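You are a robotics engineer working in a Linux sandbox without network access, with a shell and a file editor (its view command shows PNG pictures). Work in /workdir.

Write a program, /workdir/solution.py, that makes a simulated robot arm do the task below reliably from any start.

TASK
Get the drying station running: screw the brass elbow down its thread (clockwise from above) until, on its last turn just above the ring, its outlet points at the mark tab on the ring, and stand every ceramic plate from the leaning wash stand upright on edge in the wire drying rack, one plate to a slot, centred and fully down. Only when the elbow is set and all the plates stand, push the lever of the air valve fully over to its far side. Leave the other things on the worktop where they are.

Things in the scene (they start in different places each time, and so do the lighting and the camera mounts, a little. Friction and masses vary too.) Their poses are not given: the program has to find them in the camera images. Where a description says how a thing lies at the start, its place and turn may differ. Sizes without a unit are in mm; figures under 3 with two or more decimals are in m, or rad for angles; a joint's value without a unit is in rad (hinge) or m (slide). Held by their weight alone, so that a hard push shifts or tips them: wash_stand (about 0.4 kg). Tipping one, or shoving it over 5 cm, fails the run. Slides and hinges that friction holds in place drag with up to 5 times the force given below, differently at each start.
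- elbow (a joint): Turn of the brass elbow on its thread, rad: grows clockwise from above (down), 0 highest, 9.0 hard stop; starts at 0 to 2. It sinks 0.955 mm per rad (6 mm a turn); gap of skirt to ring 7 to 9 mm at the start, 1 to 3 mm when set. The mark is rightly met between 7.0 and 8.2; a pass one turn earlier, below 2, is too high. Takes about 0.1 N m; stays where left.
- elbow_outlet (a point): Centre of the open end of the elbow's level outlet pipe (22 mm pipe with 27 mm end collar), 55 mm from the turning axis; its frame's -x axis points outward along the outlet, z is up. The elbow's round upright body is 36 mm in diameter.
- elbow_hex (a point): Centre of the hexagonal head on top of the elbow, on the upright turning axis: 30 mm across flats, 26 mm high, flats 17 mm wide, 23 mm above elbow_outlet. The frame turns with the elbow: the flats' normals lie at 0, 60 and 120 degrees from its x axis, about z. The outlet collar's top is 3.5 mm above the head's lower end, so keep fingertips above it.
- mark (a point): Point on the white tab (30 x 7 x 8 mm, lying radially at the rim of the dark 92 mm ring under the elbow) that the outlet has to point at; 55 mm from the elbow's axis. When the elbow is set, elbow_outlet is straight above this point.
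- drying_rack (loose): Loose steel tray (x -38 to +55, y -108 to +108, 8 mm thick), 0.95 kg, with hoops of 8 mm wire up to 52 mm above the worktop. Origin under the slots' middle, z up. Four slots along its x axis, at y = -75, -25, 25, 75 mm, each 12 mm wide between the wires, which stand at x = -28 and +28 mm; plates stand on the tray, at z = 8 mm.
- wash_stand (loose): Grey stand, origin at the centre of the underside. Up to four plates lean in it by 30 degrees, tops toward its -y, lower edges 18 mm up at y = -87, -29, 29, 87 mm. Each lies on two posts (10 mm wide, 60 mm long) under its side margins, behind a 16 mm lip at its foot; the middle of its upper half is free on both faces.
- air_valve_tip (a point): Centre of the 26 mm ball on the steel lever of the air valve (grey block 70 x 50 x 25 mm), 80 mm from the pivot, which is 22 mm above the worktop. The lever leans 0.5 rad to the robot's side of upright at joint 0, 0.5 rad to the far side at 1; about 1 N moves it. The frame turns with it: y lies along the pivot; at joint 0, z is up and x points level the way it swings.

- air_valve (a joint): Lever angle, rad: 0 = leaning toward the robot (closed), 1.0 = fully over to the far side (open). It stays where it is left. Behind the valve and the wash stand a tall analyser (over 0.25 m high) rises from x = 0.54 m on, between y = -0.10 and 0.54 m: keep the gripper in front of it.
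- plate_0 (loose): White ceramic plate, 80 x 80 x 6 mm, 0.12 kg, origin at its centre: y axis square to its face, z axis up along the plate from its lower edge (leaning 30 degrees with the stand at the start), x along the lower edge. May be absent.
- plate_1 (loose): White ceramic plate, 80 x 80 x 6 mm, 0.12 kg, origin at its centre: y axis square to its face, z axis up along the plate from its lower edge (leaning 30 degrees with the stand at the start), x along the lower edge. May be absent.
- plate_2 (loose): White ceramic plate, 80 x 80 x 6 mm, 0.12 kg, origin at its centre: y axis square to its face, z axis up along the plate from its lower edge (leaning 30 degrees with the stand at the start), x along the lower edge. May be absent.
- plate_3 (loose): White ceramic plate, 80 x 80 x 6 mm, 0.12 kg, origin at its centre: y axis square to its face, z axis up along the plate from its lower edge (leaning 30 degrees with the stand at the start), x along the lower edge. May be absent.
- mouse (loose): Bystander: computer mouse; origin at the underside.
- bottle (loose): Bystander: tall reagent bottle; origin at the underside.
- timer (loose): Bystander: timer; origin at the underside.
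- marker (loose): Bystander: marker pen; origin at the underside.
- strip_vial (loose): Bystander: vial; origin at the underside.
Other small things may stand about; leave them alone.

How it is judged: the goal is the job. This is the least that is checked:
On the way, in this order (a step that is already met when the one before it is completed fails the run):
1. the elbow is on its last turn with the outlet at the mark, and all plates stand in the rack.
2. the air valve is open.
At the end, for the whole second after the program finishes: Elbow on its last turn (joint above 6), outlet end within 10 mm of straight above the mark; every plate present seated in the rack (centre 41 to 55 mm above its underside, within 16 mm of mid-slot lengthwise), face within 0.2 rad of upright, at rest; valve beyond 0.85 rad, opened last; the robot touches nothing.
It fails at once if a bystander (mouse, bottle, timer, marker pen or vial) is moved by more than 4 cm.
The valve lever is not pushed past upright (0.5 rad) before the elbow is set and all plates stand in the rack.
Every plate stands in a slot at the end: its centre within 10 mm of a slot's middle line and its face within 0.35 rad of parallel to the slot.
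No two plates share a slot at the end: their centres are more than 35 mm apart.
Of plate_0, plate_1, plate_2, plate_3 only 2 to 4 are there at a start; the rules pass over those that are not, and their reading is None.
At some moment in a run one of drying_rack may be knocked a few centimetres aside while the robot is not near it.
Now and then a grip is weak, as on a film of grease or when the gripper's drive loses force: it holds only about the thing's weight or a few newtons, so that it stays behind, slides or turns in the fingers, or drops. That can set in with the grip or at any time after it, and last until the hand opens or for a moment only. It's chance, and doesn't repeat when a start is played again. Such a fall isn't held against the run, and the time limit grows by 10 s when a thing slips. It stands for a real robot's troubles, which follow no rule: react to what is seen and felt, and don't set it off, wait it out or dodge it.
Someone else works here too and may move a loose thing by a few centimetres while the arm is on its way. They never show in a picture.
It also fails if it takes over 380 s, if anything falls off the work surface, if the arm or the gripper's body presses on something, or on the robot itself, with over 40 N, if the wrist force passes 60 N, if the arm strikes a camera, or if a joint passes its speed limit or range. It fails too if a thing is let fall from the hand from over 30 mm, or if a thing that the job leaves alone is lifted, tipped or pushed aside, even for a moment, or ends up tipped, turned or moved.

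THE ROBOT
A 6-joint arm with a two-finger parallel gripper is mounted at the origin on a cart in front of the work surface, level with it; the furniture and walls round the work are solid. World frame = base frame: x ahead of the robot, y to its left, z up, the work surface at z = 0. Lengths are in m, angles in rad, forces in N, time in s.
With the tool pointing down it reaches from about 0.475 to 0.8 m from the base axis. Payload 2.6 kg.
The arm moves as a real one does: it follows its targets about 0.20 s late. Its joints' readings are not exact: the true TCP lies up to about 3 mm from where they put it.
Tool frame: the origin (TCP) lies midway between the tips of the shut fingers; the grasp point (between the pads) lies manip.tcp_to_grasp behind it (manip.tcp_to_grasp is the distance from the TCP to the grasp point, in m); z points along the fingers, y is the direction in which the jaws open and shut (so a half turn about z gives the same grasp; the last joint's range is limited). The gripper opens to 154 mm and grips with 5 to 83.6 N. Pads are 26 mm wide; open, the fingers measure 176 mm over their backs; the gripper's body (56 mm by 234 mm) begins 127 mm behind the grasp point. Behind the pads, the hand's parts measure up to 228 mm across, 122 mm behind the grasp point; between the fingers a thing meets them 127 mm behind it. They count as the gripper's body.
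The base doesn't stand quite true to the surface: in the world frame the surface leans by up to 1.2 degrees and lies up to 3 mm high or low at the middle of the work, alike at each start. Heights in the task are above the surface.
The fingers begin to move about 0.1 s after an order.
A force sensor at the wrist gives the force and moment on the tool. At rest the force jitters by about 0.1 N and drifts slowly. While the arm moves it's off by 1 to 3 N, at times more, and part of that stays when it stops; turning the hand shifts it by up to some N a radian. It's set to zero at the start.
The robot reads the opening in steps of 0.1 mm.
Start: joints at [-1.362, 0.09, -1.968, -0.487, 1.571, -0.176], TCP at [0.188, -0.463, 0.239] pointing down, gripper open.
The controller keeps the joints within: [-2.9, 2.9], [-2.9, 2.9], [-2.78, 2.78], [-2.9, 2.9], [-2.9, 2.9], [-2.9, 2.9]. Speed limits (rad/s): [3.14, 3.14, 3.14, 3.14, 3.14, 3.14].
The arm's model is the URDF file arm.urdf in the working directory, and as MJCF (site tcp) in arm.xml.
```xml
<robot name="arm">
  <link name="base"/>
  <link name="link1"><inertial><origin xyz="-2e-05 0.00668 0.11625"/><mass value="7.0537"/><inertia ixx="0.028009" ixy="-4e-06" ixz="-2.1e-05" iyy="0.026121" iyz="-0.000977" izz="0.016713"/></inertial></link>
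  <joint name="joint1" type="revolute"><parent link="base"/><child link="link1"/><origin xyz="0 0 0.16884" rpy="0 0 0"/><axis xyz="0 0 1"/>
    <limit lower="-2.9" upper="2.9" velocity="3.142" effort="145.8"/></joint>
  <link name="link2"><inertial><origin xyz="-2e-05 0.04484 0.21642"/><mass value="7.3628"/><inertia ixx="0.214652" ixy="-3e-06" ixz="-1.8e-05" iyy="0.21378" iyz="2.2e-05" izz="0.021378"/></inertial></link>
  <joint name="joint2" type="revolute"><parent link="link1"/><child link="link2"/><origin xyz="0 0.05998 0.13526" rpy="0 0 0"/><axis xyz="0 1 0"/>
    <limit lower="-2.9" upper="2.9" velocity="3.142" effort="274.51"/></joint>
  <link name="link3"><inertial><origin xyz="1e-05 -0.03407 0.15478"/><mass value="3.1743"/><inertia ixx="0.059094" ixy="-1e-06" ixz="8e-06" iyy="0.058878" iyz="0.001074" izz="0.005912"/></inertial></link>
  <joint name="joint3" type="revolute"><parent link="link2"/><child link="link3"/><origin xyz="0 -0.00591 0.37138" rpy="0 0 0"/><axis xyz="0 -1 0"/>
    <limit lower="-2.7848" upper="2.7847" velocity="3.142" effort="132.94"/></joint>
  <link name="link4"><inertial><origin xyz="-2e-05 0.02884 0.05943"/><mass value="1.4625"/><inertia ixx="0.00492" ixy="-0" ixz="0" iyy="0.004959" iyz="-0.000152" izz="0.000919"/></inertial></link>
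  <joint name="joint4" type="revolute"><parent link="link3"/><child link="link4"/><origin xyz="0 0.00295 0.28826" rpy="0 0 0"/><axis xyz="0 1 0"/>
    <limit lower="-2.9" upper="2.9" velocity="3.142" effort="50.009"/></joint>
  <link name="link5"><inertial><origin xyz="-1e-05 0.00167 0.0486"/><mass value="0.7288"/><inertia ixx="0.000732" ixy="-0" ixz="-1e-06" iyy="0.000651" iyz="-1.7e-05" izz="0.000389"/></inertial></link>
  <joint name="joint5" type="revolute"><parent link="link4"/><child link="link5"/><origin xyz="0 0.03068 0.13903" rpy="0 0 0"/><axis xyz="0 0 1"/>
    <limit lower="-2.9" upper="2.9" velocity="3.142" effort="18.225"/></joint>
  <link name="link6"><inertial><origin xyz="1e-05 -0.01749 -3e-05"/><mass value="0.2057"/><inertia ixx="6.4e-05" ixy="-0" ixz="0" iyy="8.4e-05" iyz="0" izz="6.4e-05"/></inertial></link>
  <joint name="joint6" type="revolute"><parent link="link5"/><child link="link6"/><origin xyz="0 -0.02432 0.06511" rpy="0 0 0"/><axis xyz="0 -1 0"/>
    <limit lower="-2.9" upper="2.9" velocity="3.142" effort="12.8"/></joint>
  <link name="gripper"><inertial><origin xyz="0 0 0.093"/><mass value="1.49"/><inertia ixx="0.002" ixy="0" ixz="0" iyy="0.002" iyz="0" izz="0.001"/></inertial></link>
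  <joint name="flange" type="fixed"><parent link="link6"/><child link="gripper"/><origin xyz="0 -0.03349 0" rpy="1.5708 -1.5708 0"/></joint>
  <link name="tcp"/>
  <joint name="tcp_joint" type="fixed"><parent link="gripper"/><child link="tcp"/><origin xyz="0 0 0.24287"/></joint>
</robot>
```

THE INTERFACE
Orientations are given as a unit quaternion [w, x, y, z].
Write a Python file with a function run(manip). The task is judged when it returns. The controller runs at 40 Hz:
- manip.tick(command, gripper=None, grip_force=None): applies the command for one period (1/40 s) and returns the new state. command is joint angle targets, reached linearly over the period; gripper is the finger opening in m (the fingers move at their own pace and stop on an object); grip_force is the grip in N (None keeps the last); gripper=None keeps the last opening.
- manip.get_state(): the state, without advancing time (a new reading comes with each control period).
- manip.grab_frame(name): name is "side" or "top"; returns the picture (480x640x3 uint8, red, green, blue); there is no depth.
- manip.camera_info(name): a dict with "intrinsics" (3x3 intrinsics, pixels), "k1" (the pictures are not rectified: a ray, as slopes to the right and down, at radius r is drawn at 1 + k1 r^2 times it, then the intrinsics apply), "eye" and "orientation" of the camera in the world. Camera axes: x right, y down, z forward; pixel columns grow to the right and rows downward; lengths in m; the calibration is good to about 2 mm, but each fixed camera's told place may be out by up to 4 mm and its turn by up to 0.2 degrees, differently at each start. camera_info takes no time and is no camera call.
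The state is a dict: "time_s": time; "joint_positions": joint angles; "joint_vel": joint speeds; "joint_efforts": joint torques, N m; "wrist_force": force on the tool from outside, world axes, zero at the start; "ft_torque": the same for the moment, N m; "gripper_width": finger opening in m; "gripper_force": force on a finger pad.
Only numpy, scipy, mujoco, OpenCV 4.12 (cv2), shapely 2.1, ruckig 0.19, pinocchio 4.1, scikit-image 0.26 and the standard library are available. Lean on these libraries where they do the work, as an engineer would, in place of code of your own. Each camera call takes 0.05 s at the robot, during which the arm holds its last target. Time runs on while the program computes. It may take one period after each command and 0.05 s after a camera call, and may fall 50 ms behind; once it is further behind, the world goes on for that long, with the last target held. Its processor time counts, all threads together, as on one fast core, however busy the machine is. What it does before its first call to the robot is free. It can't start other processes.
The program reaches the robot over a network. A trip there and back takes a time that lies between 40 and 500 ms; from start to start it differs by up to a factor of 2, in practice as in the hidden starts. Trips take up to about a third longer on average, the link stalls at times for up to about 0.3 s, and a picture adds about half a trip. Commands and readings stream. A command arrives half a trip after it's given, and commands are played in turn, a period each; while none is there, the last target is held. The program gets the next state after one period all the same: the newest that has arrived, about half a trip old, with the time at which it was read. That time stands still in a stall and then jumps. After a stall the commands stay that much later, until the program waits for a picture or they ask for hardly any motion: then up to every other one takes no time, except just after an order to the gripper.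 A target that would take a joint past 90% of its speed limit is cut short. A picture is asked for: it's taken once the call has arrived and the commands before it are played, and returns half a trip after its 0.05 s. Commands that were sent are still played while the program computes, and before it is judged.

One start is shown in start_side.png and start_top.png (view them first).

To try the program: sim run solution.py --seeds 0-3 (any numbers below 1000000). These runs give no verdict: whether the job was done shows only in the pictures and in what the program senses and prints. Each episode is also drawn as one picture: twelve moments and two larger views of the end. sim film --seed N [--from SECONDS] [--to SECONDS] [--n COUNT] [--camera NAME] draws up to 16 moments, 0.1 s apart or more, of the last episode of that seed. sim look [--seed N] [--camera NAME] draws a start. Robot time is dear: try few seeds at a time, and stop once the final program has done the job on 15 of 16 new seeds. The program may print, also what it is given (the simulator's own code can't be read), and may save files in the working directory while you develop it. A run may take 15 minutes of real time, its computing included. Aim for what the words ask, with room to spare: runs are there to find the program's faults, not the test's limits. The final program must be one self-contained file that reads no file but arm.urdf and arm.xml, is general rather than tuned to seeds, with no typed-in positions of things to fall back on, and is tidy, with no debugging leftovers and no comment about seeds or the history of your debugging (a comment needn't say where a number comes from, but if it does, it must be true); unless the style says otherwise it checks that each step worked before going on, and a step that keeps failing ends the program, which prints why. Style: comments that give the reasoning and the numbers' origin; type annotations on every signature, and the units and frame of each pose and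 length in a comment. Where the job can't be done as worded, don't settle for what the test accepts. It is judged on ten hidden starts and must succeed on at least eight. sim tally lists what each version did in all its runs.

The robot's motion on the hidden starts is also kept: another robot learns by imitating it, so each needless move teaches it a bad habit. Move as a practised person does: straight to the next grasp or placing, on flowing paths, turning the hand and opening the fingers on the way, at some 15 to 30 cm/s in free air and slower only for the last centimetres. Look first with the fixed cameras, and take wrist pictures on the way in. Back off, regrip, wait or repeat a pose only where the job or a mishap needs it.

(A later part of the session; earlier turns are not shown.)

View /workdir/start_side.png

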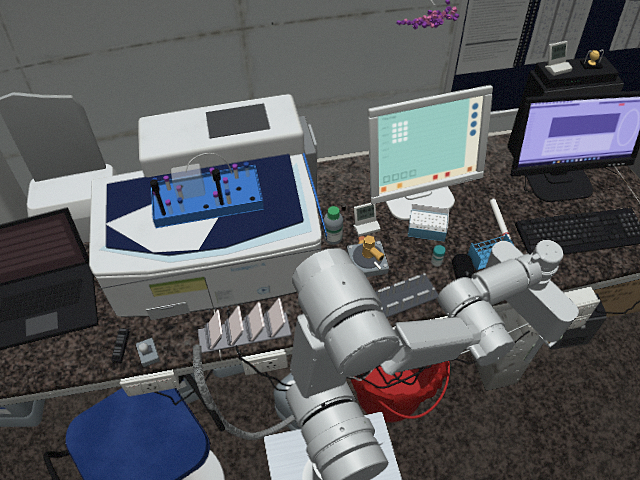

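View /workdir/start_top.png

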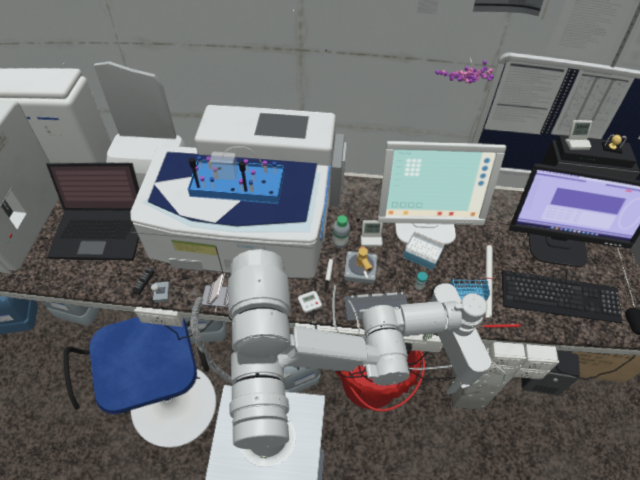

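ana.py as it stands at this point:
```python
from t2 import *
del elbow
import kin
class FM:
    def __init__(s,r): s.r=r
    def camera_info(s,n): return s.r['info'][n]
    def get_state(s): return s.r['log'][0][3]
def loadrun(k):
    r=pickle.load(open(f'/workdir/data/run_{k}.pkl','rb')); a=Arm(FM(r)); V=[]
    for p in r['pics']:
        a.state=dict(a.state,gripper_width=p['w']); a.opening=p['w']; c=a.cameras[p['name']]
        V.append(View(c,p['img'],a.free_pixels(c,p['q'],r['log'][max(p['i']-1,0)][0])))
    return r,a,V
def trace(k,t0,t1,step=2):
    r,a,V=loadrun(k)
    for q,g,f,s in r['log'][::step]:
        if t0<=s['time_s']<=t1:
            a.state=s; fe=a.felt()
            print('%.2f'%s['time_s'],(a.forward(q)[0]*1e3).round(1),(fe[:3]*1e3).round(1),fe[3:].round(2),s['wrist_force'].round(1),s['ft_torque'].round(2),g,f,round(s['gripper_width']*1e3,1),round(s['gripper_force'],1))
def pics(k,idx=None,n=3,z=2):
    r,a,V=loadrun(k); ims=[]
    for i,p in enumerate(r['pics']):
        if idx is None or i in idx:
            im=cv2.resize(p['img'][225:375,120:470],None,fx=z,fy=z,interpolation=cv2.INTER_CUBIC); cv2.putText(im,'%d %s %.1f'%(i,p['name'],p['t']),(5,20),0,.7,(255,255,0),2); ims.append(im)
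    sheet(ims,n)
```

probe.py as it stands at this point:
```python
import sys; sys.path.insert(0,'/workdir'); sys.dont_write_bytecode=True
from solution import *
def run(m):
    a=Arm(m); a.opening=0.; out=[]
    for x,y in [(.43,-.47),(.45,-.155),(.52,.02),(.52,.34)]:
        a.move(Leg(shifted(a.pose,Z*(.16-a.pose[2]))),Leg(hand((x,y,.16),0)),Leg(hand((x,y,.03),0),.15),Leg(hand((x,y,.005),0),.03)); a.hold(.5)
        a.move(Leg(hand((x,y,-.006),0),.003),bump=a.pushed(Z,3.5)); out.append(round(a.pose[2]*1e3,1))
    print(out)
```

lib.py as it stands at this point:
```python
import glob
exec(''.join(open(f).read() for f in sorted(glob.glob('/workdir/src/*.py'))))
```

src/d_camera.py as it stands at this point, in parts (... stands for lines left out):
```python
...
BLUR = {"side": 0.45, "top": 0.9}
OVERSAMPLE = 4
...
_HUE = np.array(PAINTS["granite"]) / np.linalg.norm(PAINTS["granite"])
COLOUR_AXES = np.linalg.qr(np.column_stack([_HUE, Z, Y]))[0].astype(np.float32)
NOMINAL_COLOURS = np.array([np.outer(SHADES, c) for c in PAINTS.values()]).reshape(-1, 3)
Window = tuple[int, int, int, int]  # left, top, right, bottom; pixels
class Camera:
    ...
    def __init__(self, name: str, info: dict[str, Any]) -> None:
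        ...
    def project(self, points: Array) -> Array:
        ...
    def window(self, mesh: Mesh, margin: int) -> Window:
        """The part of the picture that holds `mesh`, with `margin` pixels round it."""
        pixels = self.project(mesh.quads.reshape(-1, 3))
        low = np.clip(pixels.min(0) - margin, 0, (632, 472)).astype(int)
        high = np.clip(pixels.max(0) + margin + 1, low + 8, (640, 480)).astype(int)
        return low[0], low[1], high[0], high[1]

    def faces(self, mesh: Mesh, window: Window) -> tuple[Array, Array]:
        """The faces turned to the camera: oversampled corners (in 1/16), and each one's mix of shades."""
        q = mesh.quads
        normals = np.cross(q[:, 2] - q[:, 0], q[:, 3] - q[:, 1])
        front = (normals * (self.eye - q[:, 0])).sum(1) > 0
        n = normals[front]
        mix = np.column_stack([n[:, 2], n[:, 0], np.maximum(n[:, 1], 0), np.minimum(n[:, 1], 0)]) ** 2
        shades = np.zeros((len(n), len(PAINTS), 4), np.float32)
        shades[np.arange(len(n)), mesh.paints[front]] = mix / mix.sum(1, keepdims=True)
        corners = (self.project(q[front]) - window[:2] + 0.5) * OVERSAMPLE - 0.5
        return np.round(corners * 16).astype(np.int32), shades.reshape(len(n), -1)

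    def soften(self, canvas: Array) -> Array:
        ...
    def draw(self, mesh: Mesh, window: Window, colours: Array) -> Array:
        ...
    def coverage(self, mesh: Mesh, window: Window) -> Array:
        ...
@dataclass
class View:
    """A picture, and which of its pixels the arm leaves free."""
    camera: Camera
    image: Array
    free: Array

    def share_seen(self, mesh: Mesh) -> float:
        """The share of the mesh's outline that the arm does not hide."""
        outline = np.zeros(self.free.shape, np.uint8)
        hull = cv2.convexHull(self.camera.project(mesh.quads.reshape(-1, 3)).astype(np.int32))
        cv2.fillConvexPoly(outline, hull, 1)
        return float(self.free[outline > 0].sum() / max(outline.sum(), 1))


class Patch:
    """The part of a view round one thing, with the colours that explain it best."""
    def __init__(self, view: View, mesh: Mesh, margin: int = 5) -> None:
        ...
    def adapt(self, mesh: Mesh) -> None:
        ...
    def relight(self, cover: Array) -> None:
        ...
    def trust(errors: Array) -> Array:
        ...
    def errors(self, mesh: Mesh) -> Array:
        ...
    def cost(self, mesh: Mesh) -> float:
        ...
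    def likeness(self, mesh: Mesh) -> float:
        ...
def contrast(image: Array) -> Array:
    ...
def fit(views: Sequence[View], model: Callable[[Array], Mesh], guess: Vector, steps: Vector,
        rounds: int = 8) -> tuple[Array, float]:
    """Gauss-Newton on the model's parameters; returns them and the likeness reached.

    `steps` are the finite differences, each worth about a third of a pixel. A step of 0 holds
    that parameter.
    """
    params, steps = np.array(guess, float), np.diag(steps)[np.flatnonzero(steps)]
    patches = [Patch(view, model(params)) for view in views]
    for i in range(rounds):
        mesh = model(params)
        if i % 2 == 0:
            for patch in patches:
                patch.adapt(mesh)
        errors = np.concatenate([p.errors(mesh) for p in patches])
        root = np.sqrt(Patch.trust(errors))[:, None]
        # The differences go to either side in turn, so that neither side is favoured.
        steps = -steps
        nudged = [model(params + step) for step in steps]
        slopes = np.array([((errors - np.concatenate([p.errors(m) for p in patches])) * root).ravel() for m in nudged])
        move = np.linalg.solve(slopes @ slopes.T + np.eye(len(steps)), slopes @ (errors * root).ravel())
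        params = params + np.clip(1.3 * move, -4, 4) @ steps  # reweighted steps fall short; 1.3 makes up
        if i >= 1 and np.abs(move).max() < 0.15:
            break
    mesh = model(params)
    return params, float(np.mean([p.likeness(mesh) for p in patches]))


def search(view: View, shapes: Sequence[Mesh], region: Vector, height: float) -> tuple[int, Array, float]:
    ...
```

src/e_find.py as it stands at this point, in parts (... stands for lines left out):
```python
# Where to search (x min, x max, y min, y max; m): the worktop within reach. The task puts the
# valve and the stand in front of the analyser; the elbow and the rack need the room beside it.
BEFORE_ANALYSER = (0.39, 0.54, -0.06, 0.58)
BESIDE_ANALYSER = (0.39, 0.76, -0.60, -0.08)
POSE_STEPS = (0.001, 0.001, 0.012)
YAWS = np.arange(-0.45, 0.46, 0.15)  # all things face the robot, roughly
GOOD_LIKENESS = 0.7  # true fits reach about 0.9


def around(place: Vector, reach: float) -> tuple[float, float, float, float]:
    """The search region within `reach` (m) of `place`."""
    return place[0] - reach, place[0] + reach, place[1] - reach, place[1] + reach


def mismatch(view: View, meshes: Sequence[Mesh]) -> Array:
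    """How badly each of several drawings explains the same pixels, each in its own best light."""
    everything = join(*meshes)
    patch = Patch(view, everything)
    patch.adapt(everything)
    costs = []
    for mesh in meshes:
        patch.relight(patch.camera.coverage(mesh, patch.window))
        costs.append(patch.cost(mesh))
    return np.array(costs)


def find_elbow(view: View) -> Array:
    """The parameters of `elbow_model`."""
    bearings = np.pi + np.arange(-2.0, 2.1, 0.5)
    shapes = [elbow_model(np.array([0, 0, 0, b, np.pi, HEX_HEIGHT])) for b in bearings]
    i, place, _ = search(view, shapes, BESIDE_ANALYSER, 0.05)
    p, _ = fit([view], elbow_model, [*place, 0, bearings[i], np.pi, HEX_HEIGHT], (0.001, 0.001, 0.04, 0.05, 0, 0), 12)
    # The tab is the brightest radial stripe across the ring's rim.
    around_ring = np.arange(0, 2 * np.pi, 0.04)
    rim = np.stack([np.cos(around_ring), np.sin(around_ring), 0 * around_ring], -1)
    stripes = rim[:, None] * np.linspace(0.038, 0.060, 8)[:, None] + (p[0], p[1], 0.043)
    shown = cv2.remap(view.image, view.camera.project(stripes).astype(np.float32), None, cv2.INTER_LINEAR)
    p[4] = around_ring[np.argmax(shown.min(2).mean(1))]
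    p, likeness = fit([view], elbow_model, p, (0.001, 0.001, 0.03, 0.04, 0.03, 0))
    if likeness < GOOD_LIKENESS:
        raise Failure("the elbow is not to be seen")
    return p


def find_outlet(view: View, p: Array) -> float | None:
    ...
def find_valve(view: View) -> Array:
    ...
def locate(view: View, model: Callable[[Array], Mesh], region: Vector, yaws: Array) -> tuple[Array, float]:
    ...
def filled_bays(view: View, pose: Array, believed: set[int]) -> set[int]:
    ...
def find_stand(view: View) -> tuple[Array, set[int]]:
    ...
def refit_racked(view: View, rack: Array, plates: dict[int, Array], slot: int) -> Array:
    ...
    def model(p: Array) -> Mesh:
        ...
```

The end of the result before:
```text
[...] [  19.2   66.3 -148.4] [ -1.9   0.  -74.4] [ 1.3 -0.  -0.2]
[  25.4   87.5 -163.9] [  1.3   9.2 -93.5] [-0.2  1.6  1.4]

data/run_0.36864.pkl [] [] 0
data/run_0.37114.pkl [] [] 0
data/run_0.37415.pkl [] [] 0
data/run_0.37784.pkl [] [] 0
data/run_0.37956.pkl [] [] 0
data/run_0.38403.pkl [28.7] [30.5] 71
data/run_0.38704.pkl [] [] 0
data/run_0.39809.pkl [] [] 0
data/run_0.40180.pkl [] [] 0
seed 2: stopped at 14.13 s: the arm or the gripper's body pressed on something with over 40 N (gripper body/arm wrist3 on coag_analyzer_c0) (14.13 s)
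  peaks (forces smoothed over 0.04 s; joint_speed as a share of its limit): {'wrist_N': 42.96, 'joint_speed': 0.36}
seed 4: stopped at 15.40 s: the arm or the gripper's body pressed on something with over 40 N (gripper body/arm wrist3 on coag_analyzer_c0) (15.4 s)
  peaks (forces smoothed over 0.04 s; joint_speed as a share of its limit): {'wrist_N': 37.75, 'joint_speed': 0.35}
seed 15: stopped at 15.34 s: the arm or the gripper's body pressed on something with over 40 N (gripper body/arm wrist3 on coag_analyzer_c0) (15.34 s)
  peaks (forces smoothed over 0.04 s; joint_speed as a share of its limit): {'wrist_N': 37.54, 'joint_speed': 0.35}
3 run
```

```bash
cd /workdir; sed -i 's/(.52,.02),(.52,.34)/(.48,.03),(.48,.385)/' probe.py; sim run probe.py --seeds 4,5,15 | grep -v drawn
```

```text
seed 4: ran (28.08 s)
  peaks (forces smoothed over 0.04 s; joint_speed as a share of its limit): {'wrist_N': 28.35, 'joint_speed': 0.35}
  printed:
    [np.float64(-0.3), np.float64(0.3), np.float64(0.2), np.float64(-0.3)]
seed 5: ran (28.08 s)
  peaks (forces smoothed over 0.04 s; joint_speed as a share of its limit): {'wrist_N': 24.26, 'joint_speed': 0.35}; upsets: ['drying_rack knocked at 24.4 s']
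  printed:
    [np.float64(-0.3), np.float64(0.3), np.float64(0.2), np.float64(-0.3)]
seed 15: ran (27.91 s)
  peaks (forces smoothed over 0.04 s; joint_speed as a share of its limit): {'wrist_N': 23.09, 'joint_speed': 0.35}
  printed:
    [np.float64(-0.3), np.float64(0.3), np.float64(0.2), np.float64(-0.3)]
3 run
```

```bash
cd /workdir; cat > ed.py <<'E'
def sub(f,a,b,new):
    f='/workdir/src/'+f; s=open(f).read(); i=s.index(a); j=s.index(b,i) if b else len(s); open(f,'w').write(s[:i]+new+s[j:])
def rep(f,a,b):
    f='/workdir/src/'+f; s=open(f).read(); assert a in s,a; open(f,'w').write(s.replace(a,b))
E
python - <<'E'
from ed import *
f='d_camera.py'
rep(f,'''        rounds: int = 8) -> tuple''','''        rounds: int = 8, focus: Mesh | None = None) -> tuple''')
rep(f,"    that parameter.\n","    that parameter. With `focus`, only the pixels round that part of the model count.\n")
rep(f,"patches = [Patch(view, model(params)) for view in views]","patches = [Patch(view, focus or model(params)) for view in views]")
rep(f,'''    def share_seen(self, mesh: Mesh) -> float:
        """The share of the mesh's outline that the arm does not hide."""
        outline = np.zeros(self.free.shape, np.uint8)
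        hull = cv2.convexHull(self.camera.project(mesh.quads.reshape(-1, 3)).astype(np.int32))
        cv2.fillConvexPoly(outline, hull, 1)
        return float(self.free[outline > 0].sum() / max(outline.sum(), 1))
''','''    def share_seen(self, mesh: Mesh) -> float:
        """The share of the mesh's outline that the arm does not hide."""
        outline = self.camera.outline(mesh)
        return float(self.free[outline > 0].sum() / max(outline.sum(), 1))
''')
rep(f,'''    def faces(self''','''    def outline(self, mesh: Mesh) -> Array:
        """A picture that is 1 within the convex outline of `mesh` and 0 elsewhere."""
        pixels = np.round(self.project(mesh.quads.reshape(-1, 3))).astype(np.int32)
        return cv2.fillConvexPoly(np.zeros((480, 640), np.uint8), cv2.convexHull(pixels), 1)

    def faces(self''')
rep(f,'''        corners = (self.project(q[front]) - window[:2] + 0.5) * OVERSAMPLE - 0.5
        return np.round(corners * 16).astype(np.int32), shades.reshape(len(n), -1)''','''        pixels = self.project(q[front])
        inside = ((pixels.max(1) > np.subtract(window[:2], 1)) & (pixels.min(1) < window[2:])).all(1)
        corners = (pixels[inside] - window[:2] + 0.5) * OVERSAMPLE - 0.5
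        return np.round(corners * 16).astype(np.int32), shades[inside].reshape(-1, len(NOMINAL_COLOURS))''')
f='e_find.py'
sub(f,"def mismatch","def find_elbow",'''def mismatch(view: View, meshes: Sequence[Mesh], focus: Mesh | None = None) -> Array:
    """How badly each of several drawings explains the same pixels (round `focus`), each in its own best light."""
    everything = join(*meshes)
    patch = Patch(view, focus or everything)
    patch.adapt(everything)
    costs = []
    for mesh in meshes:
        patch.relight(patch.camera.coverage(mesh, patch.window))
        costs.append(patch.cost(mesh))
    return np.array(costs)


def evidence(view: View, scene: Mesh, plate: Mesh) -> float:
    """How much better `scene` explains the picture with `plate` in it than without."""
    without, with_plate = mismatch(view, [scene, join(scene, plate)], plate)
    return without - with_plate


''')
s=open('src/e_find.py').read()+'''def plate_mesh(centre: Array, axes: Array) -> Mesh:
    """A plate with its centre at `centre` (m); `axes` are along an edge, square to the face, and up the plate."""
    return PLATE.moved(centre - PLATE_SIZE / 2 * axes[:, 2], axes)


def resting(place: Vector, axes: Array, support: float) -> Array:
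    """The centre (m) of a plate over `place` (x, y) whose lowest corner is at the height `support` (m)."""
    return np.array([place[0], place[1], support + np.abs(axes[2]) @ (PLATE_SIZE, PLATE_THICKNESS, PLATE_SIZE) / 2])


def unexplained(view: View, scene: Mesh) -> View:
    """`view` with the things of `scene` painted over with granite."""
    patch = Patch(view, scene)
    patch.adapt(scene)
    left, top, right, bottom = patch.window
    image = view.image.astype(np.float32)
    image[top:bottom, left:right] += patch.colours[0] - view.camera.draw(scene, patch.window, patch.colours)
    return replace(view, image=np.clip(image, 0, 255).astype(np.uint8))


def plainly_white(view: View, plate: Mesh) -> bool:
    """Whether the picture is bright and even within `plate`, which the timer with its display is not."""
    inside = view.image[(cv2.erode(view.camera.outline(plate), np.ones((3, 3), np.uint8)) > 0) & view.free].mean(1)
    level = np.median(inside) if len(inside) > 15 else 0.0
    return level > 1.6 * np.median(view.image[view.free]) and np.mean(inside > 0.72 * level) > 0.86


def find_stray(view: View, scene: Mesh, regions: Sequence[Vector], nests: Sequence[tuple[Array, Array]],
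               support: Callable[[Array, Array], float]) -> tuple[Array, Array] | None:
    """Centre (m) and axes of a plate that shows in `view` but is not part of `scene`, if there is one.

    It is looked for in `regions` (as for `search`), lying flat or leaning any way, and in the `nests`
    (centre, axes) where plates come to rest. One camera cannot tell its height, so `support` gives
    that of its lowest corner (m) from its place and axes.
    """
    rest = unexplained(view, scene)
    attitudes = [turn(Z, yaw) @ turn(X, np.pi / 2) for yaw in np.arange(4) * np.pi / 8]
    attitudes += [turn(Z, yaw) @ turn(X, lean) for lean in (0.35, 0.95) for yaw in np.arange(12) * np.pi / 6]
    guesses = list(nests)
    for region in regions:
        found = [search(rest, [plate_mesh(resting((0, 0), axes, 0.0), axes)], region, 0.02) for axes in attitudes]
        guesses += [(found[i][1], attitudes[i]) for i in np.argsort([-score for _, _, score in found])[:5]]
    best, best_evidence = None, STRAY_EVIDENCE
    for place, axes in guesses:
        for _ in range(2):  # the second time with the support and the pixels that suit the first result
            height, start = support(place, axes), axes

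            def pose(p: Array) -> tuple[Array, Array]:
                turned = cv2.Rodrigues(p[2:])[0] @ start
                return resting(p, turned, height), turned

            guess = np.array([*place[:2], 0, 0, 0])
            if view.share_seen(plate_mesh(*pose(guess))) < 0.8:
                break
            place, axes = pose(fit([view], lambda p: join(scene, plate_mesh(*pose(p))), guess,
                                   (0.0012, 0.0012, 0.03, 0.03, 0.03), 10, plate_mesh(*pose(guess)))[0])
        else:
            plate = plate_mesh(place, axes)
            weight = evidence(view, scene, plate)
            if DEBUG: print("   ", np.round(place, 3), np.round(axes[:, 1], 2), round(weight), plainly_white(view, plate))
            if weight > best_evidence and plainly_white(view, plate):
                best, best_evidence = (place, axes), weight
    return best


'''
s=s.replace("GOOD_LIKENESS = 0.7","DEBUG = False\nSTRAY_EVIDENCE = 60.0\nGOOD_LIKENESS = 0.7")
open('src/e_find.py','w').write(s)
E
cat > t6.py <<'E'
from ana import *
import lib,sys
lib.DEBUG=len(sys.argv)>1
ims=[]
for k,idx,b in (('0.40180',(5,12,18,25),0),('0.37114',(4,10,16,23),0),('0.37784',(6,12,18,24),0),('0.36864',(5,12,20,27),0)):
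  r,a,V=loadrun('d'+k); stand,bays=find_stand(V[1]); extra=[]
  for n,i in enumerate(idx):
    bays=set(range(n+1,4)); stand=fit([V[i+3]],lambda p:stand_model(p,bays),stand,POSE_STEPS,15)[0]
    rack,l=locate(V[i+1],lambda p:rack_model(p,{}),(.42,.56,-.4,-.2),YAWS)
    scene=join(stand_model(stand,bays),rack_model(rack,{}),*extra)
    def support(p,ax):
        s=turn(Z,-stand[2])[:2,:2]@(p[:2]-stand[:2]); t=turn(Z,-rack[2])[:2,:2]@(p[:2]-rack[:2])
        if abs(s[0])<.04 and abs(s[1])<.13: return .016
        if abs(t[0])<.04 and abs(t[1])<.1: return .052 if abs(ax[2,1])>.9 else .008
        return 0
    A=turn(Z,stand[2])@turn(X,LEAN)
    nests=[(turn(Z,stand[2])@(0,BAYS[j],0)+(*stand[:2],0)+.04*A[:,2],A) for j in range(4) if j not in bays]
    nests2=[(turn(Z,rack[2])@(0,y,0)+(*rack[:2],0),turn(Z,rack[2])) for y in SLOTS]
    for v,reg,ne in ((V[i+3],[(.41,.53,.02,.36)],nests),(V[i+1],[(.41,.55,-.2,.04),(.41,.6,-.48,-.2)],nests2)):
        t=time.time(); f=find_stray(v,scene,reg,ne,support); print(k,n,round(time.time()-t,1),None if f is None else (f[0].round(3),f[1][:,1].round(2),round(evidence(v,scene,plate_mesh(*f)))))
        im=cv2.resize(v.image,None,fx=3,fy=3,interpolation=cv2.INTER_CUBIC)
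        if f is not None:
            m=plate_mesh(*f); extra.append(m)
            for qd in m.quads[2:4]: cv2.polylines(im,[(v.camera.project(qd)*3+1).round().astype(np.int32)],True,(255,0,0))
        ims.append(im[825:1065,570:990] if v is V[i+3] else im[765:1005,870:1290])
sheet(ims,4)
E
python t6.py
```

View /tmp/a.png

```text
0.40180 0 0.5 None
0.40180 0 1.1 (array([ 0.582, -0.268,  0.036]), array([ 0.84, -0.14,  0.52]), 171)
0.40180 1 0.6 None
0.40180 1 1.5 None
0.40180 2 1.2 None
0.40180 2 1.7 (array([ 0.455, -0.131,  0.011]), array([ 0.  , -0.21,  0.98]), 2310)
0.40180 3 1.3 None
0.40180 3 1.9 (array([ 0.457, -0.198,  0.008]), array([-0.01,  0.11,  0.99]), 2005)
0.37114 0 0.8 (array([0.48 , 0.109, 0.054]), array([-0.04,  0.89,  0.45]), 648)
0.37114 0 1.9 None
0.37114 1 0.9 (array([0.477, 0.106, 0.054]), array([-0.05,  0.87,  0.5 ]), 190)
0.37114 1 2.0 None
0.37114 2 1.1 (array([0.447, 0.248, 0.067]), array([-0.46, -0.87,  0.19]), 290)
0.37114 2 1.8 None
0.37114 3 1.3 (array([0.449, 0.141, 0.038]), array([-0.01,  0.44,  0.9 ]), 1371)
0.37114 3 2.1 (array([ 0.479, -0.172,  0.034]), array([-0.51, -0.23,  0.83]), 1561)
0.37784 0 0.9 None
0.37784 0 1.9 None
0.37784 1 0.8 None
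0.37784 1 1.4 None
0.37784 2 0.7 (array([0.45 , 0.156, 0.054]), array([0.18, 0.87, 0.45]), 695)
0.37784 2 1.1 None
0.37784 3 0.7 None
0.37784 3 1.1 None
0.36864 0 0.5 None
0.36864 0 1.1 None
0.36864 1 0.5 None
0.36864 1 1.0 (array([ 0.489, -0.196,  0.004]), array([-0.02,  0.01,  1.  ]), 2532)
0.36864 2 0.6 None
0.36864 2 1.1 (array([ 0.409, -0.171,  0.048]), array([0.96, 0.13, 0.26]), 140)
0.36864 3 0.6 None
0.36864 3 1.1 (array([ 0.436, -0.166,  0.058]), array([-0.83,  0.55,  0.02]), 432)
```

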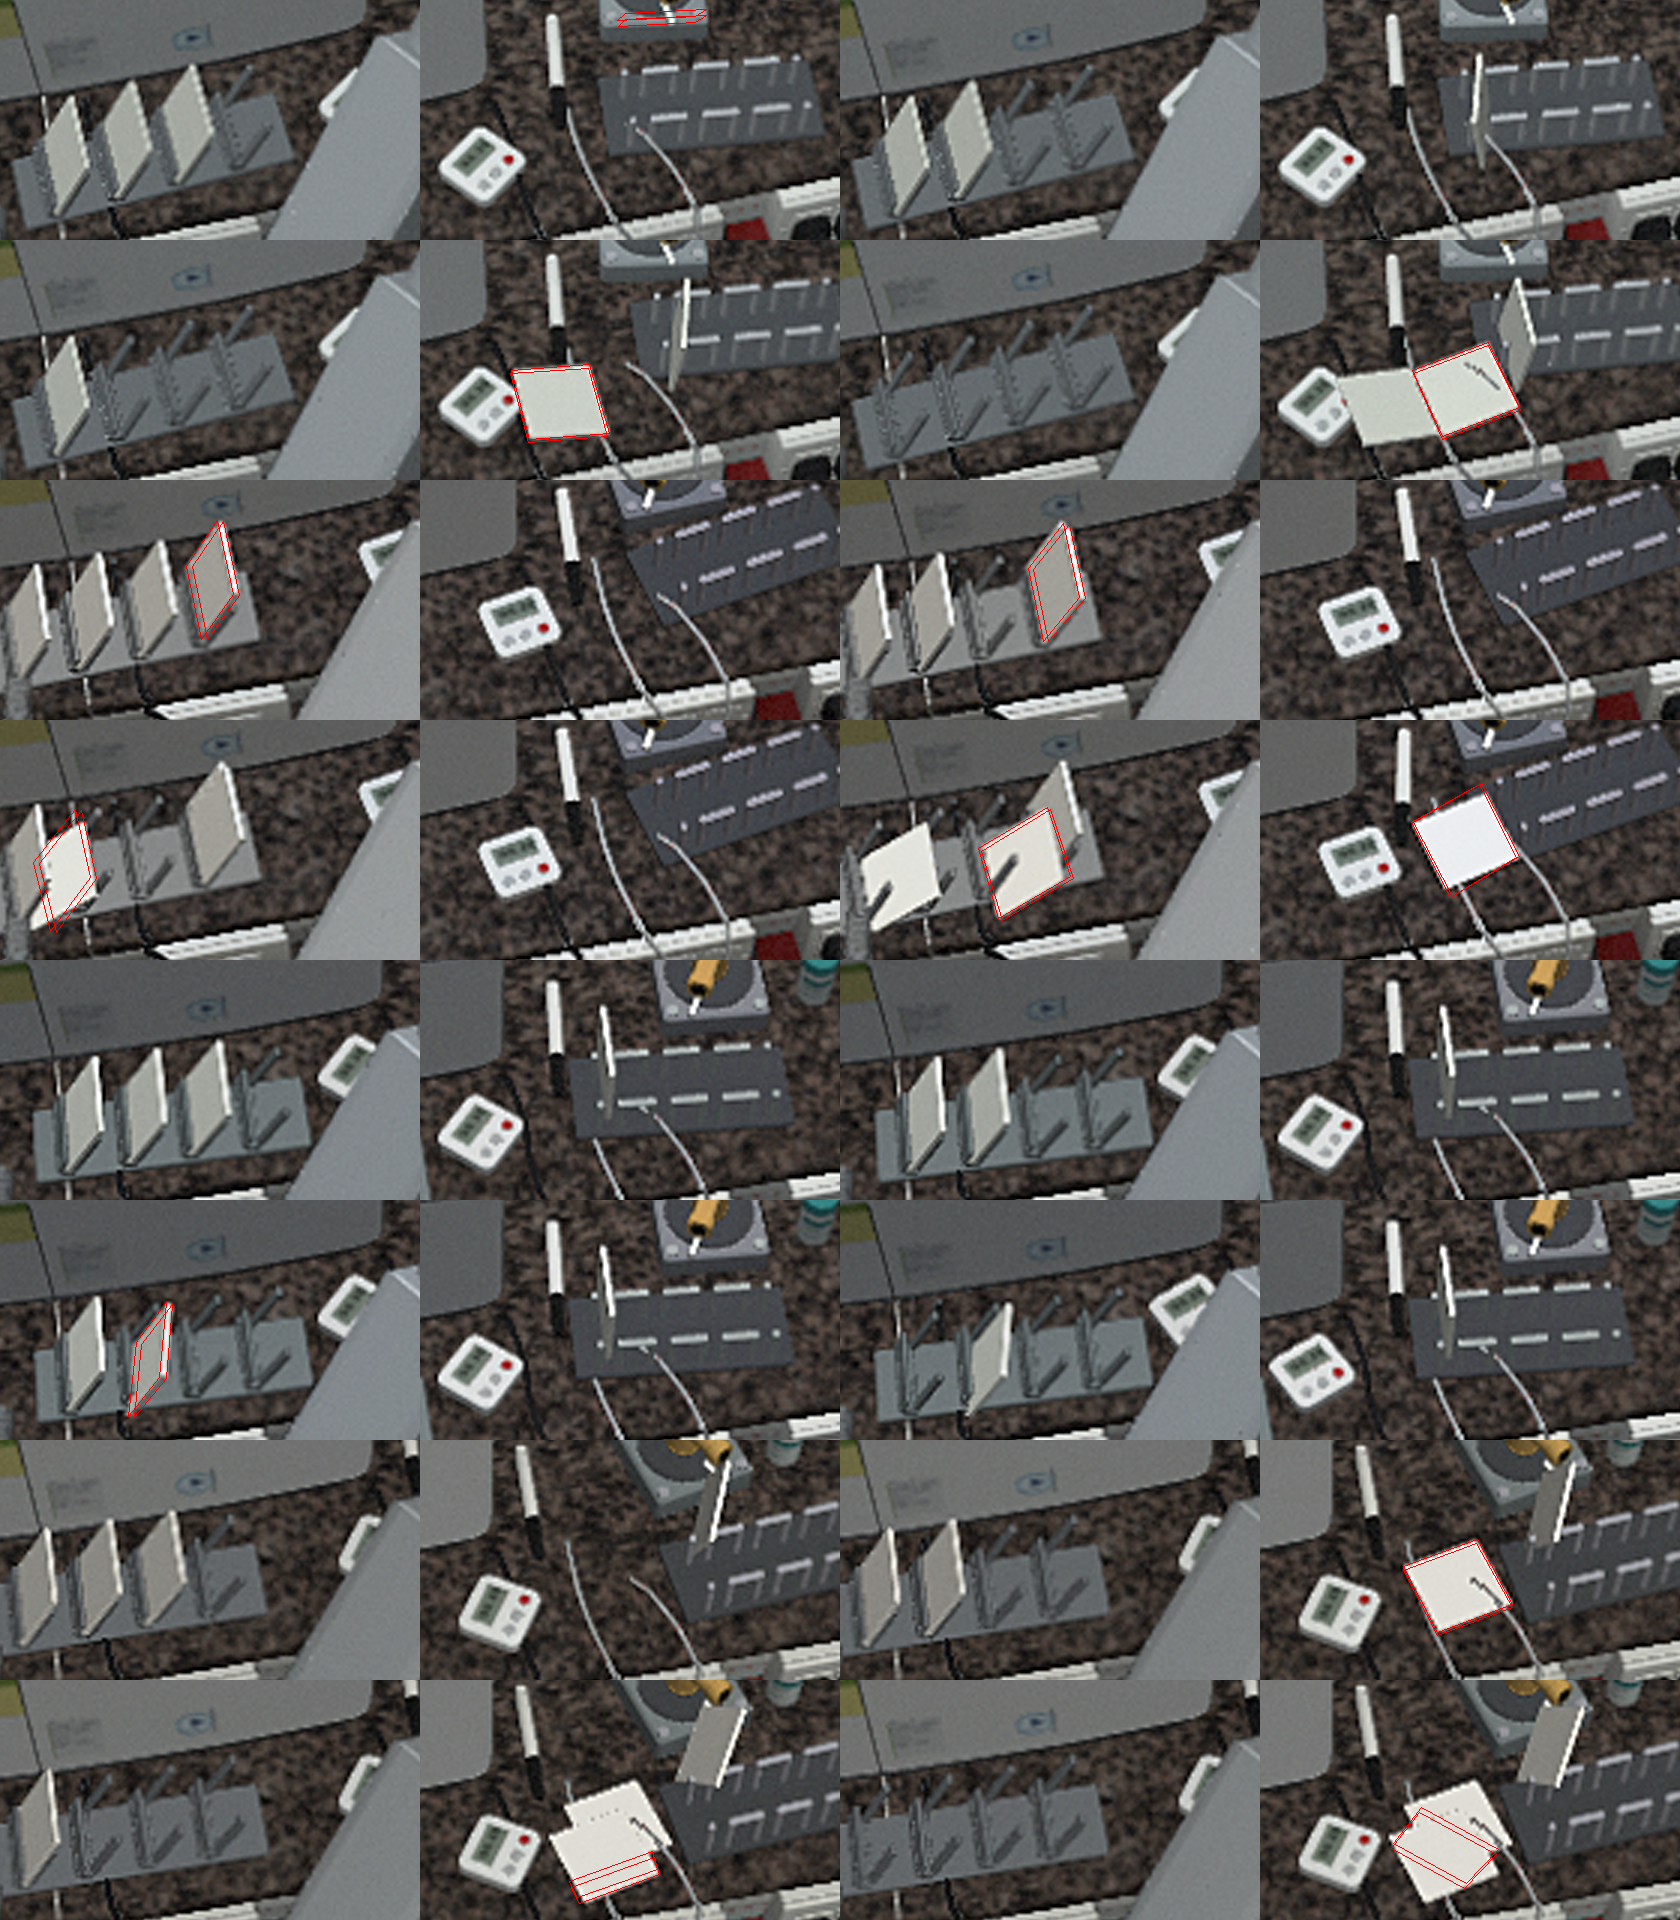

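```bash
cd /workdir; python - <<'E'
from ed import *
f='e_find.py'
sub(f,"def plainly_white",None,'''def plain_plate(view: View, scene: Mesh, plate: Mesh) -> bool:
    """Whether the picture within `plate` is as plain as drawn, which the timer with its display is not."""
    patch, mesh = Patch(view, plate), join(scene, plate)
    patch.adapt(mesh)
    inside = (view.camera.coverage(plate, patch.window)[..., 0] < 0.1) & patch.free
    drawn = view.camera.draw(mesh, patch.window, patch.colours).mean(2)
    if inside.sum() < 20 or drawn[inside].max() < 2 * patch.colours[0].mean():
        return False
    return np.mean(np.abs(patch.image.mean(2) - drawn)[inside] < 35) > 0.8


def find_stray(views: Sequence[View], scene: Mesh, regions: Sequence[Vector], nests: Sequence[tuple[Array, Array]],
               support: Callable[[Array, Array], float]) -> tuple[Array, Array] | None:
    """Centre (m) and axes of a plate that shows in `views` but is not part of `scene`, if there is one.

    It is looked for in `regions` (as for `search`), lying flat or leaning any way, and in the `nests`
    (place, axes) where plates come to rest. The cameras stand too close together to tell its height,
    so `support` gives that of its lowest corner (m) from its place and axes.
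    """
    def refine(place: Array, axes: Array) -> tuple[Array, Array]:
        height = support(place, axes)

        def pose(p: Array) -> tuple[Array, Array]:
            turned = cv2.Rodrigues(p[2:])[0] @ axes
            return resting(p, turned, height), turned

        guess = np.array([*place[:2], 0, 0, 0])
        return pose(fit(views, lambda p: join(scene, plate_mesh(*pose(p))), guess,
                        (0.0012, 0.0012, 0.03, 0.03, 0.03), 10, plate_mesh(*pose(guess)))[0])

    rest = unexplained(views[0], scene)
    flat = [turn(Z, yaw) @ turn(X, np.pi / 2) for yaw in np.arange(6) * np.pi / 12]
    leaning = [turn(Z, yaw) @ turn(X, lean) for lean in (0.35, 0.95) for yaw in np.arange(12) * np.pi / 6]
    guesses = list(nests)
    for region in regions:
        for attitudes, keep in ((flat, 2), (leaning, 4)):
            found = [search(rest, [plate_mesh(resting((0, 0), axes, 0.0), axes)], region, 0.02) for axes in attitudes]
            guesses += [(found[i][1], attitudes[i]) for i in np.argsort([-score for _, _, score in found])[:keep]]
    best, best_evidence = None, STRAY_EVIDENCE
    for guess in guesses:
        pose = refine(*refine(*guess))  # the second time with the support and pixels that suit the first
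        plate = plate_mesh(*pose)
        weight = np.mean([evidence(view, scene, plate) for view in views])
        if DEBUG: print("   ", np.round(pose[0], 3), np.round(pose[1][:, 1], 2), round(weight), plain_plate(views[0], scene, plate))
        if weight > best_evidence and views[0].share_seen(plate) > 0.8 and plain_plate(views[0], scene, plate):
            best, best_evidence = pose, weight
    return best


''')
rep(f,"STRAY_EVIDENCE = 60.0","STRAY_EVIDENCE = 200.0")
s=open('t6.py').read()
s=s.replace("extra=[]\n","extra=[]; el=find_elbow(V[0]); el[3]=el[4]; el[5]-=.006\n")
s=s.replace("    scene=join(stand_model(stand,bays),","    import copy; rt=fit([V[i]],lambda p:rack_model(p,{}),rack,POSE_STEPS,25)[0]; V[i].camera=copy.deepcopy(V[i].camera); V[i].camera.eye[:2]+=(rack-rt)[:2]; e2=el.copy(); e2[:2]+=(rack-rt)[:2]\n    scene=join(elbow_model(e2),stand_model(stand,bays),")
s=s.replace("find_stray(v,","find_stray([v] if v is V[i+3] else [v,V[i]],")
open('t6.py','w').write(s)
E
python t6.py
```

View /tmp/a.png

```text
0.40180 0 1.0 None
0.40180 0 3.2 None
0.40180 1 1.0 None
0.40180 1 3.2 None
0.40180 2 1.1 None
0.40180 2 3.0 (array([ 0.453, -0.131,  0.015]), array([-0.02, -0.28,  0.96]), 2303)
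0.40180 3 1.4 None
0.40180 3 3.3 (array([ 0.447, -0.203,  0.02 ]), array([-0.05, -0.32,  0.95]), 1748)
0.37114 0 1.1 (array([0.48 , 0.109, 0.054]), array([-0.04,  0.89,  0.45]), 648)
0.37114 0 3.8 None
0.37114 1 1.1 None
0.37114 1 3.7 None
0.37114 2 1.5 None
0.37114 2 3.6 None
0.37114 3 1.4 (array([0.443, 0.256, 0.065]), array([-0.69, -0.64,  0.34]), 1467)
0.37114 3 3.8 (array([ 0.477, -0.174,  0.033]), array([-0.51, -0.2 ,  0.84]), 1616)
0.37784 0 0.8 None
0.37784 0 3.6 (array([ 0.525, -0.178,  0.048]), array([0.1 , 0.99, 0.  ]), 228)
0.37784 1 1.1 None
0.37784 1 3.3 None
0.37784 2 1.1 (array([0.45 , 0.156, 0.054]), array([0.18, 0.87, 0.45]), 695)
0.37784 2 3.0 None
0.37784 3 1.5 None
0.37784 3 3.7 None
0.36864 0 1.1 None
0.36864 0 3.6 None
0.36864 1 1.3 None
0.36864 1 3.1 (array([ 0.489, -0.197,  0.006]), array([-0.03, -0.04,  1.  ]), 2495)
0.36864 2 1.0 None
0.36864 2 4.5 (array([ 0.532, -0.296,  0.056]), array([0.27, 0.82, 0.5 ]), 801)
0.36864 3 1.5 None
0.36864 3 4.2 None
```

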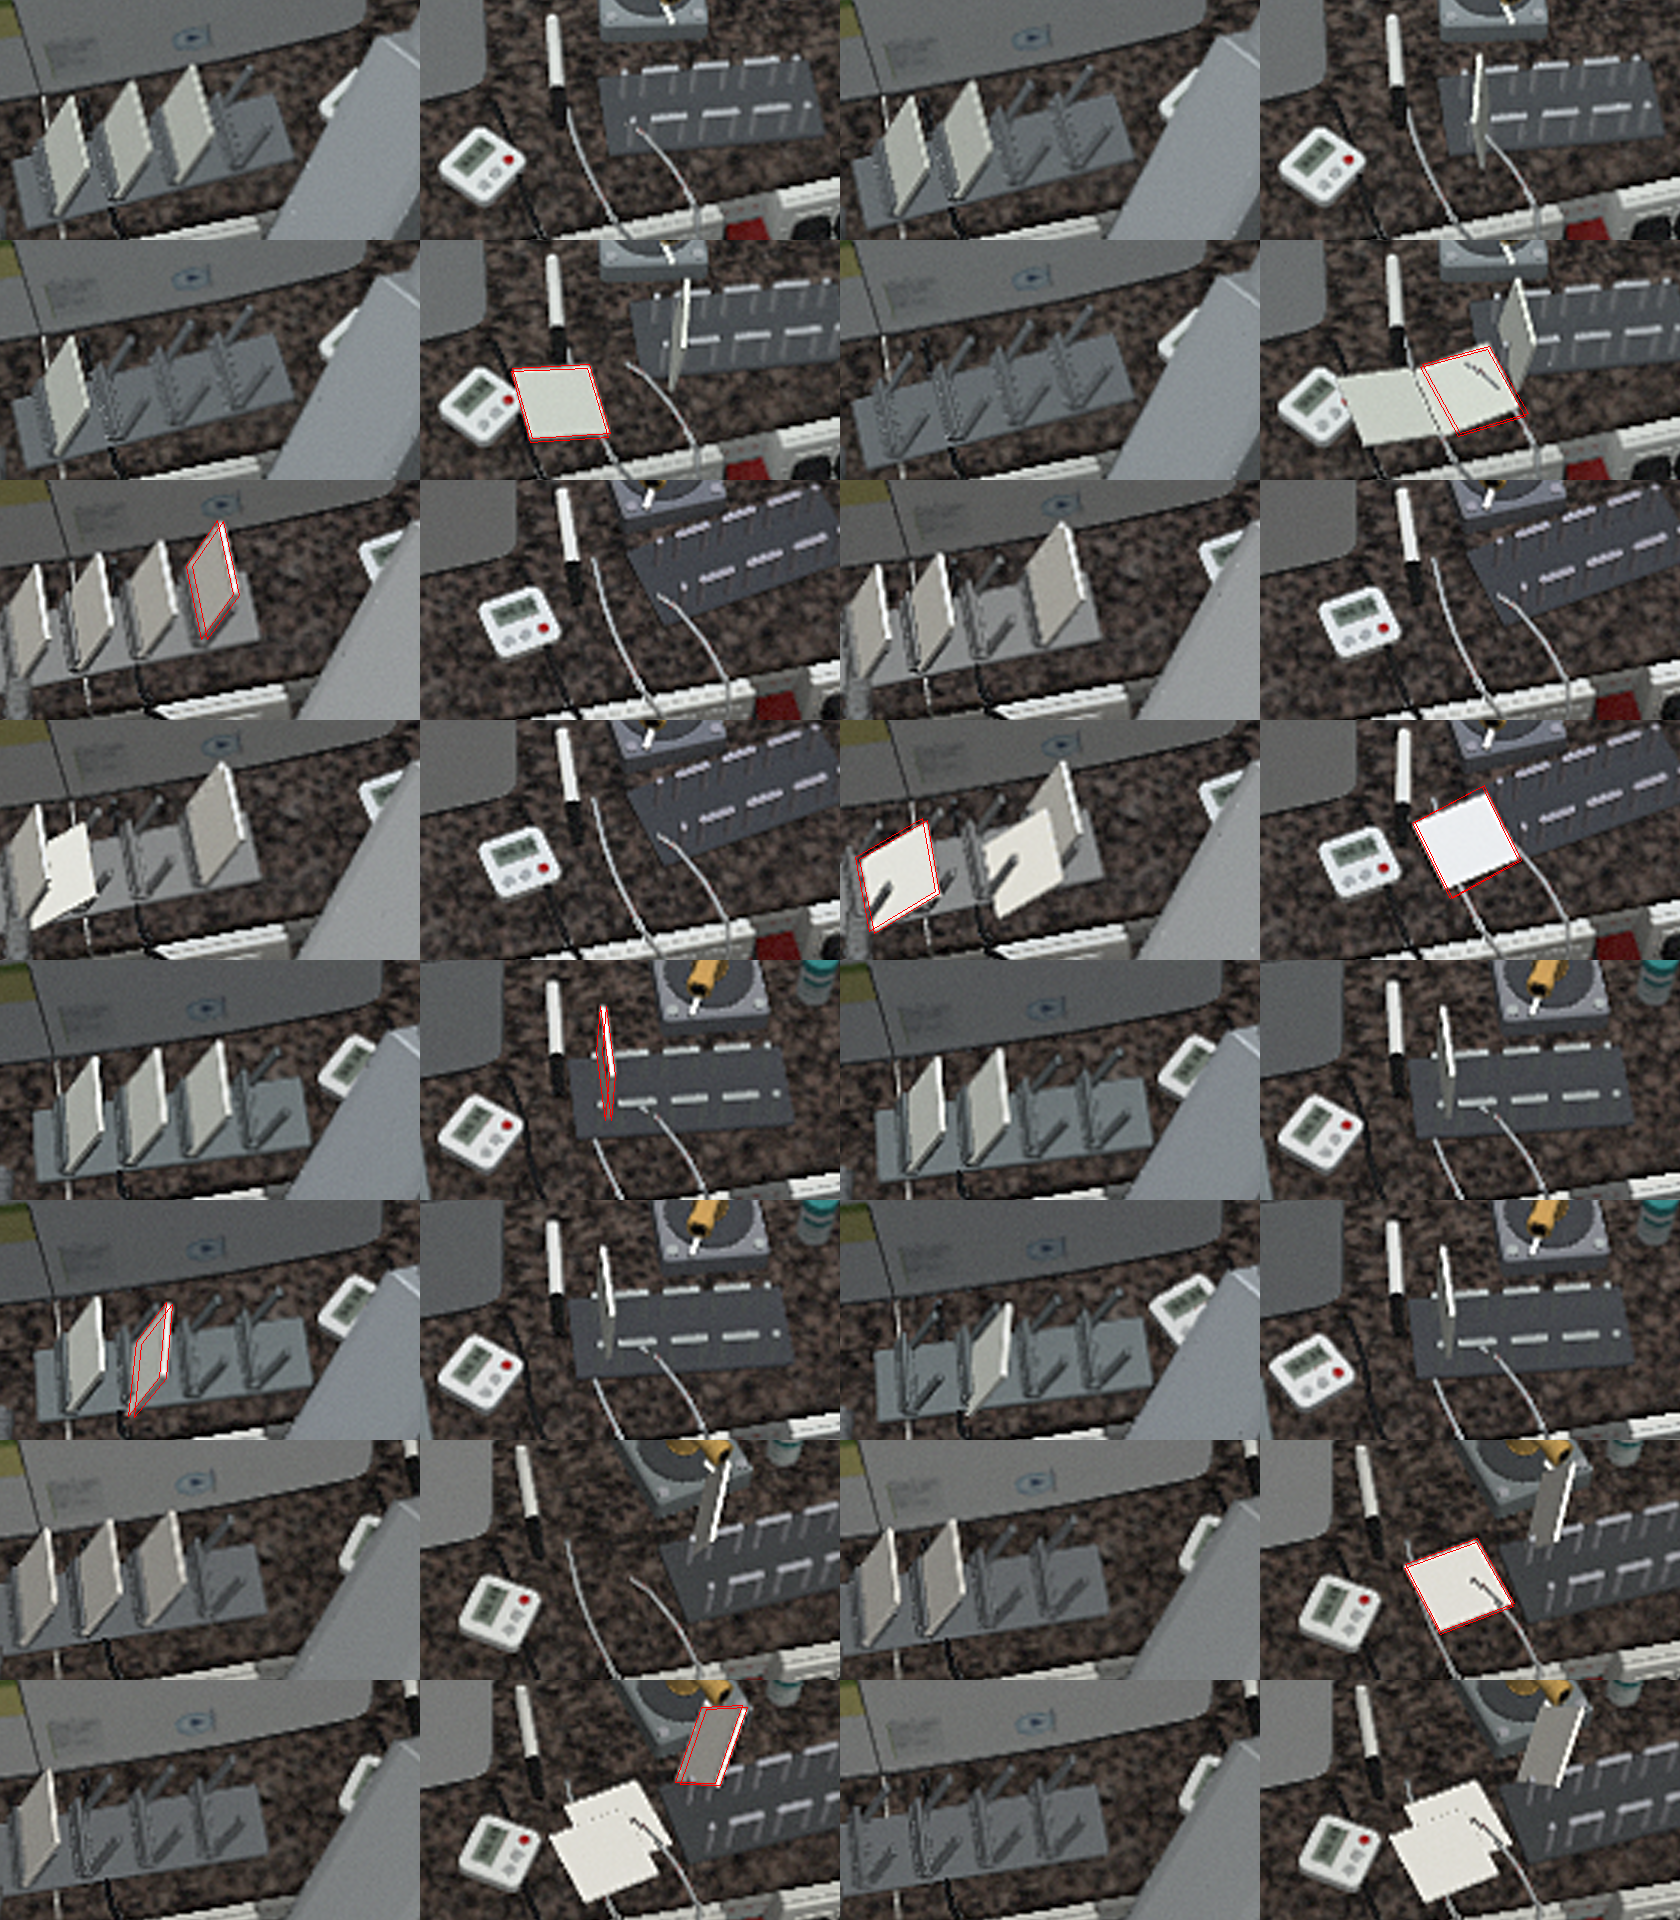

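```bash
cd /workdir; python t6.py 1 > /tmp/dbg.txt; grep -B16 -E "^0.40180 1 [2-9]|^0.36864 0 [2-9]|^0.37114 3 [2-9]" /tmp/dbg.txt
```

```text
    [ 0.466 -0.365  0.051] [ 0.12  0.99 -0.06] -32 False
    [ 0.474 -0.315  0.049] [ 0.11  0.99 -0.04] -21 False
    [ 0.483 -0.268  0.05 ] [ 0.17  0.98 -0.04] -50 False
    [ 0.474 -0.215  0.054] [ 0.25  0.97 -0.06] 118 False
    [ 0.465 -0.057  0.017] [ 0.26 -0.02  0.97] 748 False
    [ 0.466 -0.058  0.017] [ 0.24 -0.    0.97] 735 False
    [ 0.457 -0.056  0.036] [-0.28 -0.71  0.65] 501 False
    [ 0.454 -0.057  0.038] [-0.3   0.78  0.55] 465 False
    [ 0.456 -0.058  0.039] [-0.7  -0.6   0.39] 558 False
    [ 0.459 -0.058  0.029] [0.06 0.51 0.86] 551 False
    [ 0.461 -0.349  0.031] [ 0.42 -0.15  0.9 ] -91 False
    [ 0.497 -0.227  0.084] [0.7  0.09 0.7 ] -127 False
    [ 0.632 -0.429  0.052] [0.16 0.93 0.33] 155 False
    [ 0.649 -0.43   0.044] [-0.6  -0.7   0.38] 214 False
    [ 0.59  -0.427  0.03 ] [ 0.62 -0.28  0.74] 21 False
    [ 0.584 -0.425  0.038] [ 0.82 -0.38  0.43] 21 False
0.40180 1 2.8 None
--
    [ 0.5   -0.344  0.065] [-0.5   0.86  0.05] 62 False
    [ 0.499 -0.279  0.051] [-0.17  0.97 -0.18] 25 False
    [ 0.493 -0.233  0.051] [-0.36  0.88  0.3 ] -179 False
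    [ 0.47  -0.172  0.051] [-0.42  0.9   0.06] -32 True
    [ 0.463 -0.17   0.069] [0.32 0.06 0.94] 886 True
    [ 0.464 -0.167  0.068] [ 0.25 -0.08  0.97] 652 True
    [ 0.467 -0.173  0.057] [0.   0.05 1.  ] 1070 True
    [ 0.477 -0.174  0.033] [-0.51 -0.2   0.84] 1119 True
    [ 0.47  -0.174  0.045] [-0.85 -0.22  0.48] 969 True
    [ 0.477 -0.174  0.035] [-0.57 -0.15  0.81] 1111 True
    [ 0.484 -0.218  0.07 ] [0.29 0.04 0.96] 272 False
    [ 0.48  -0.215  0.079] [0.44 0.05 0.89] 149 False
    [ 0.475 -0.203  0.071] [ 0.17 -0.24  0.96] 226 False
    [ 0.483 -0.183  0.028] [0.05 0.39 0.92] 909 True
    [ 0.468 -0.19   0.053] [-0.04 -0.82  0.57] 27 True
    [ 0.463 -0.192  0.05 ] [ 0.54 -0.82  0.2 ] -6 True
0.37114 3 3.4 (array([ 0.477, -0.174,  0.033]), array([-0.51, -0.2 ,  0.84]), 1616)
--
    [ 0.488 -0.436  0.055] [-0.01  0.98 -0.18] -32 True
    [ 0.474 -0.381  0.052] [-0.07  0.96 -0.28] -22 False
    [ 0.475 -0.33   0.048] [-0.06  0.97 -0.24] -23 False
    [ 0.494 -0.284  0.055] [ 0.15  0.99 -0.  ] 24 True
    [ 0.474 -0.075  0.016] [0.23 0.02 0.97] 739 False
    [ 0.476 -0.073  0.015] [ 0.21 -0.    0.98] 717 False
    [ 0.469 -0.073  0.027] [-0.03 -0.5   0.87] 624 False
    [ 0.474 -0.074  0.018] [0.25 0.13 0.96] 734 False
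    [ 0.462 -0.074  0.042] [-0.71  0.61  0.36] 523 False
    [ 0.464 -0.076  0.036] [-0.14  0.64  0.75] 493 False
    [ 0.549 -0.304  0.03 ] [0.64 0.27 0.71] -29 False
    [ 0.562 -0.315  0.016] [ 0.19 -0.13  0.97] -243 False
    [ 0.515 -0.286  0.05 ] [0.41 0.88 0.23] 134 True
    [ 0.442 -0.221  0.04 ] [ 0.37 -0.88  0.31] 51 False
    [ 0.636 -0.41   0.05 ] [-0.5  -0.83  0.24] 179 False
    [ 0.6   -0.396  0.035] [ 0.41 -0.51  0.75] 36 False
0.36864 0 2.8 None
```

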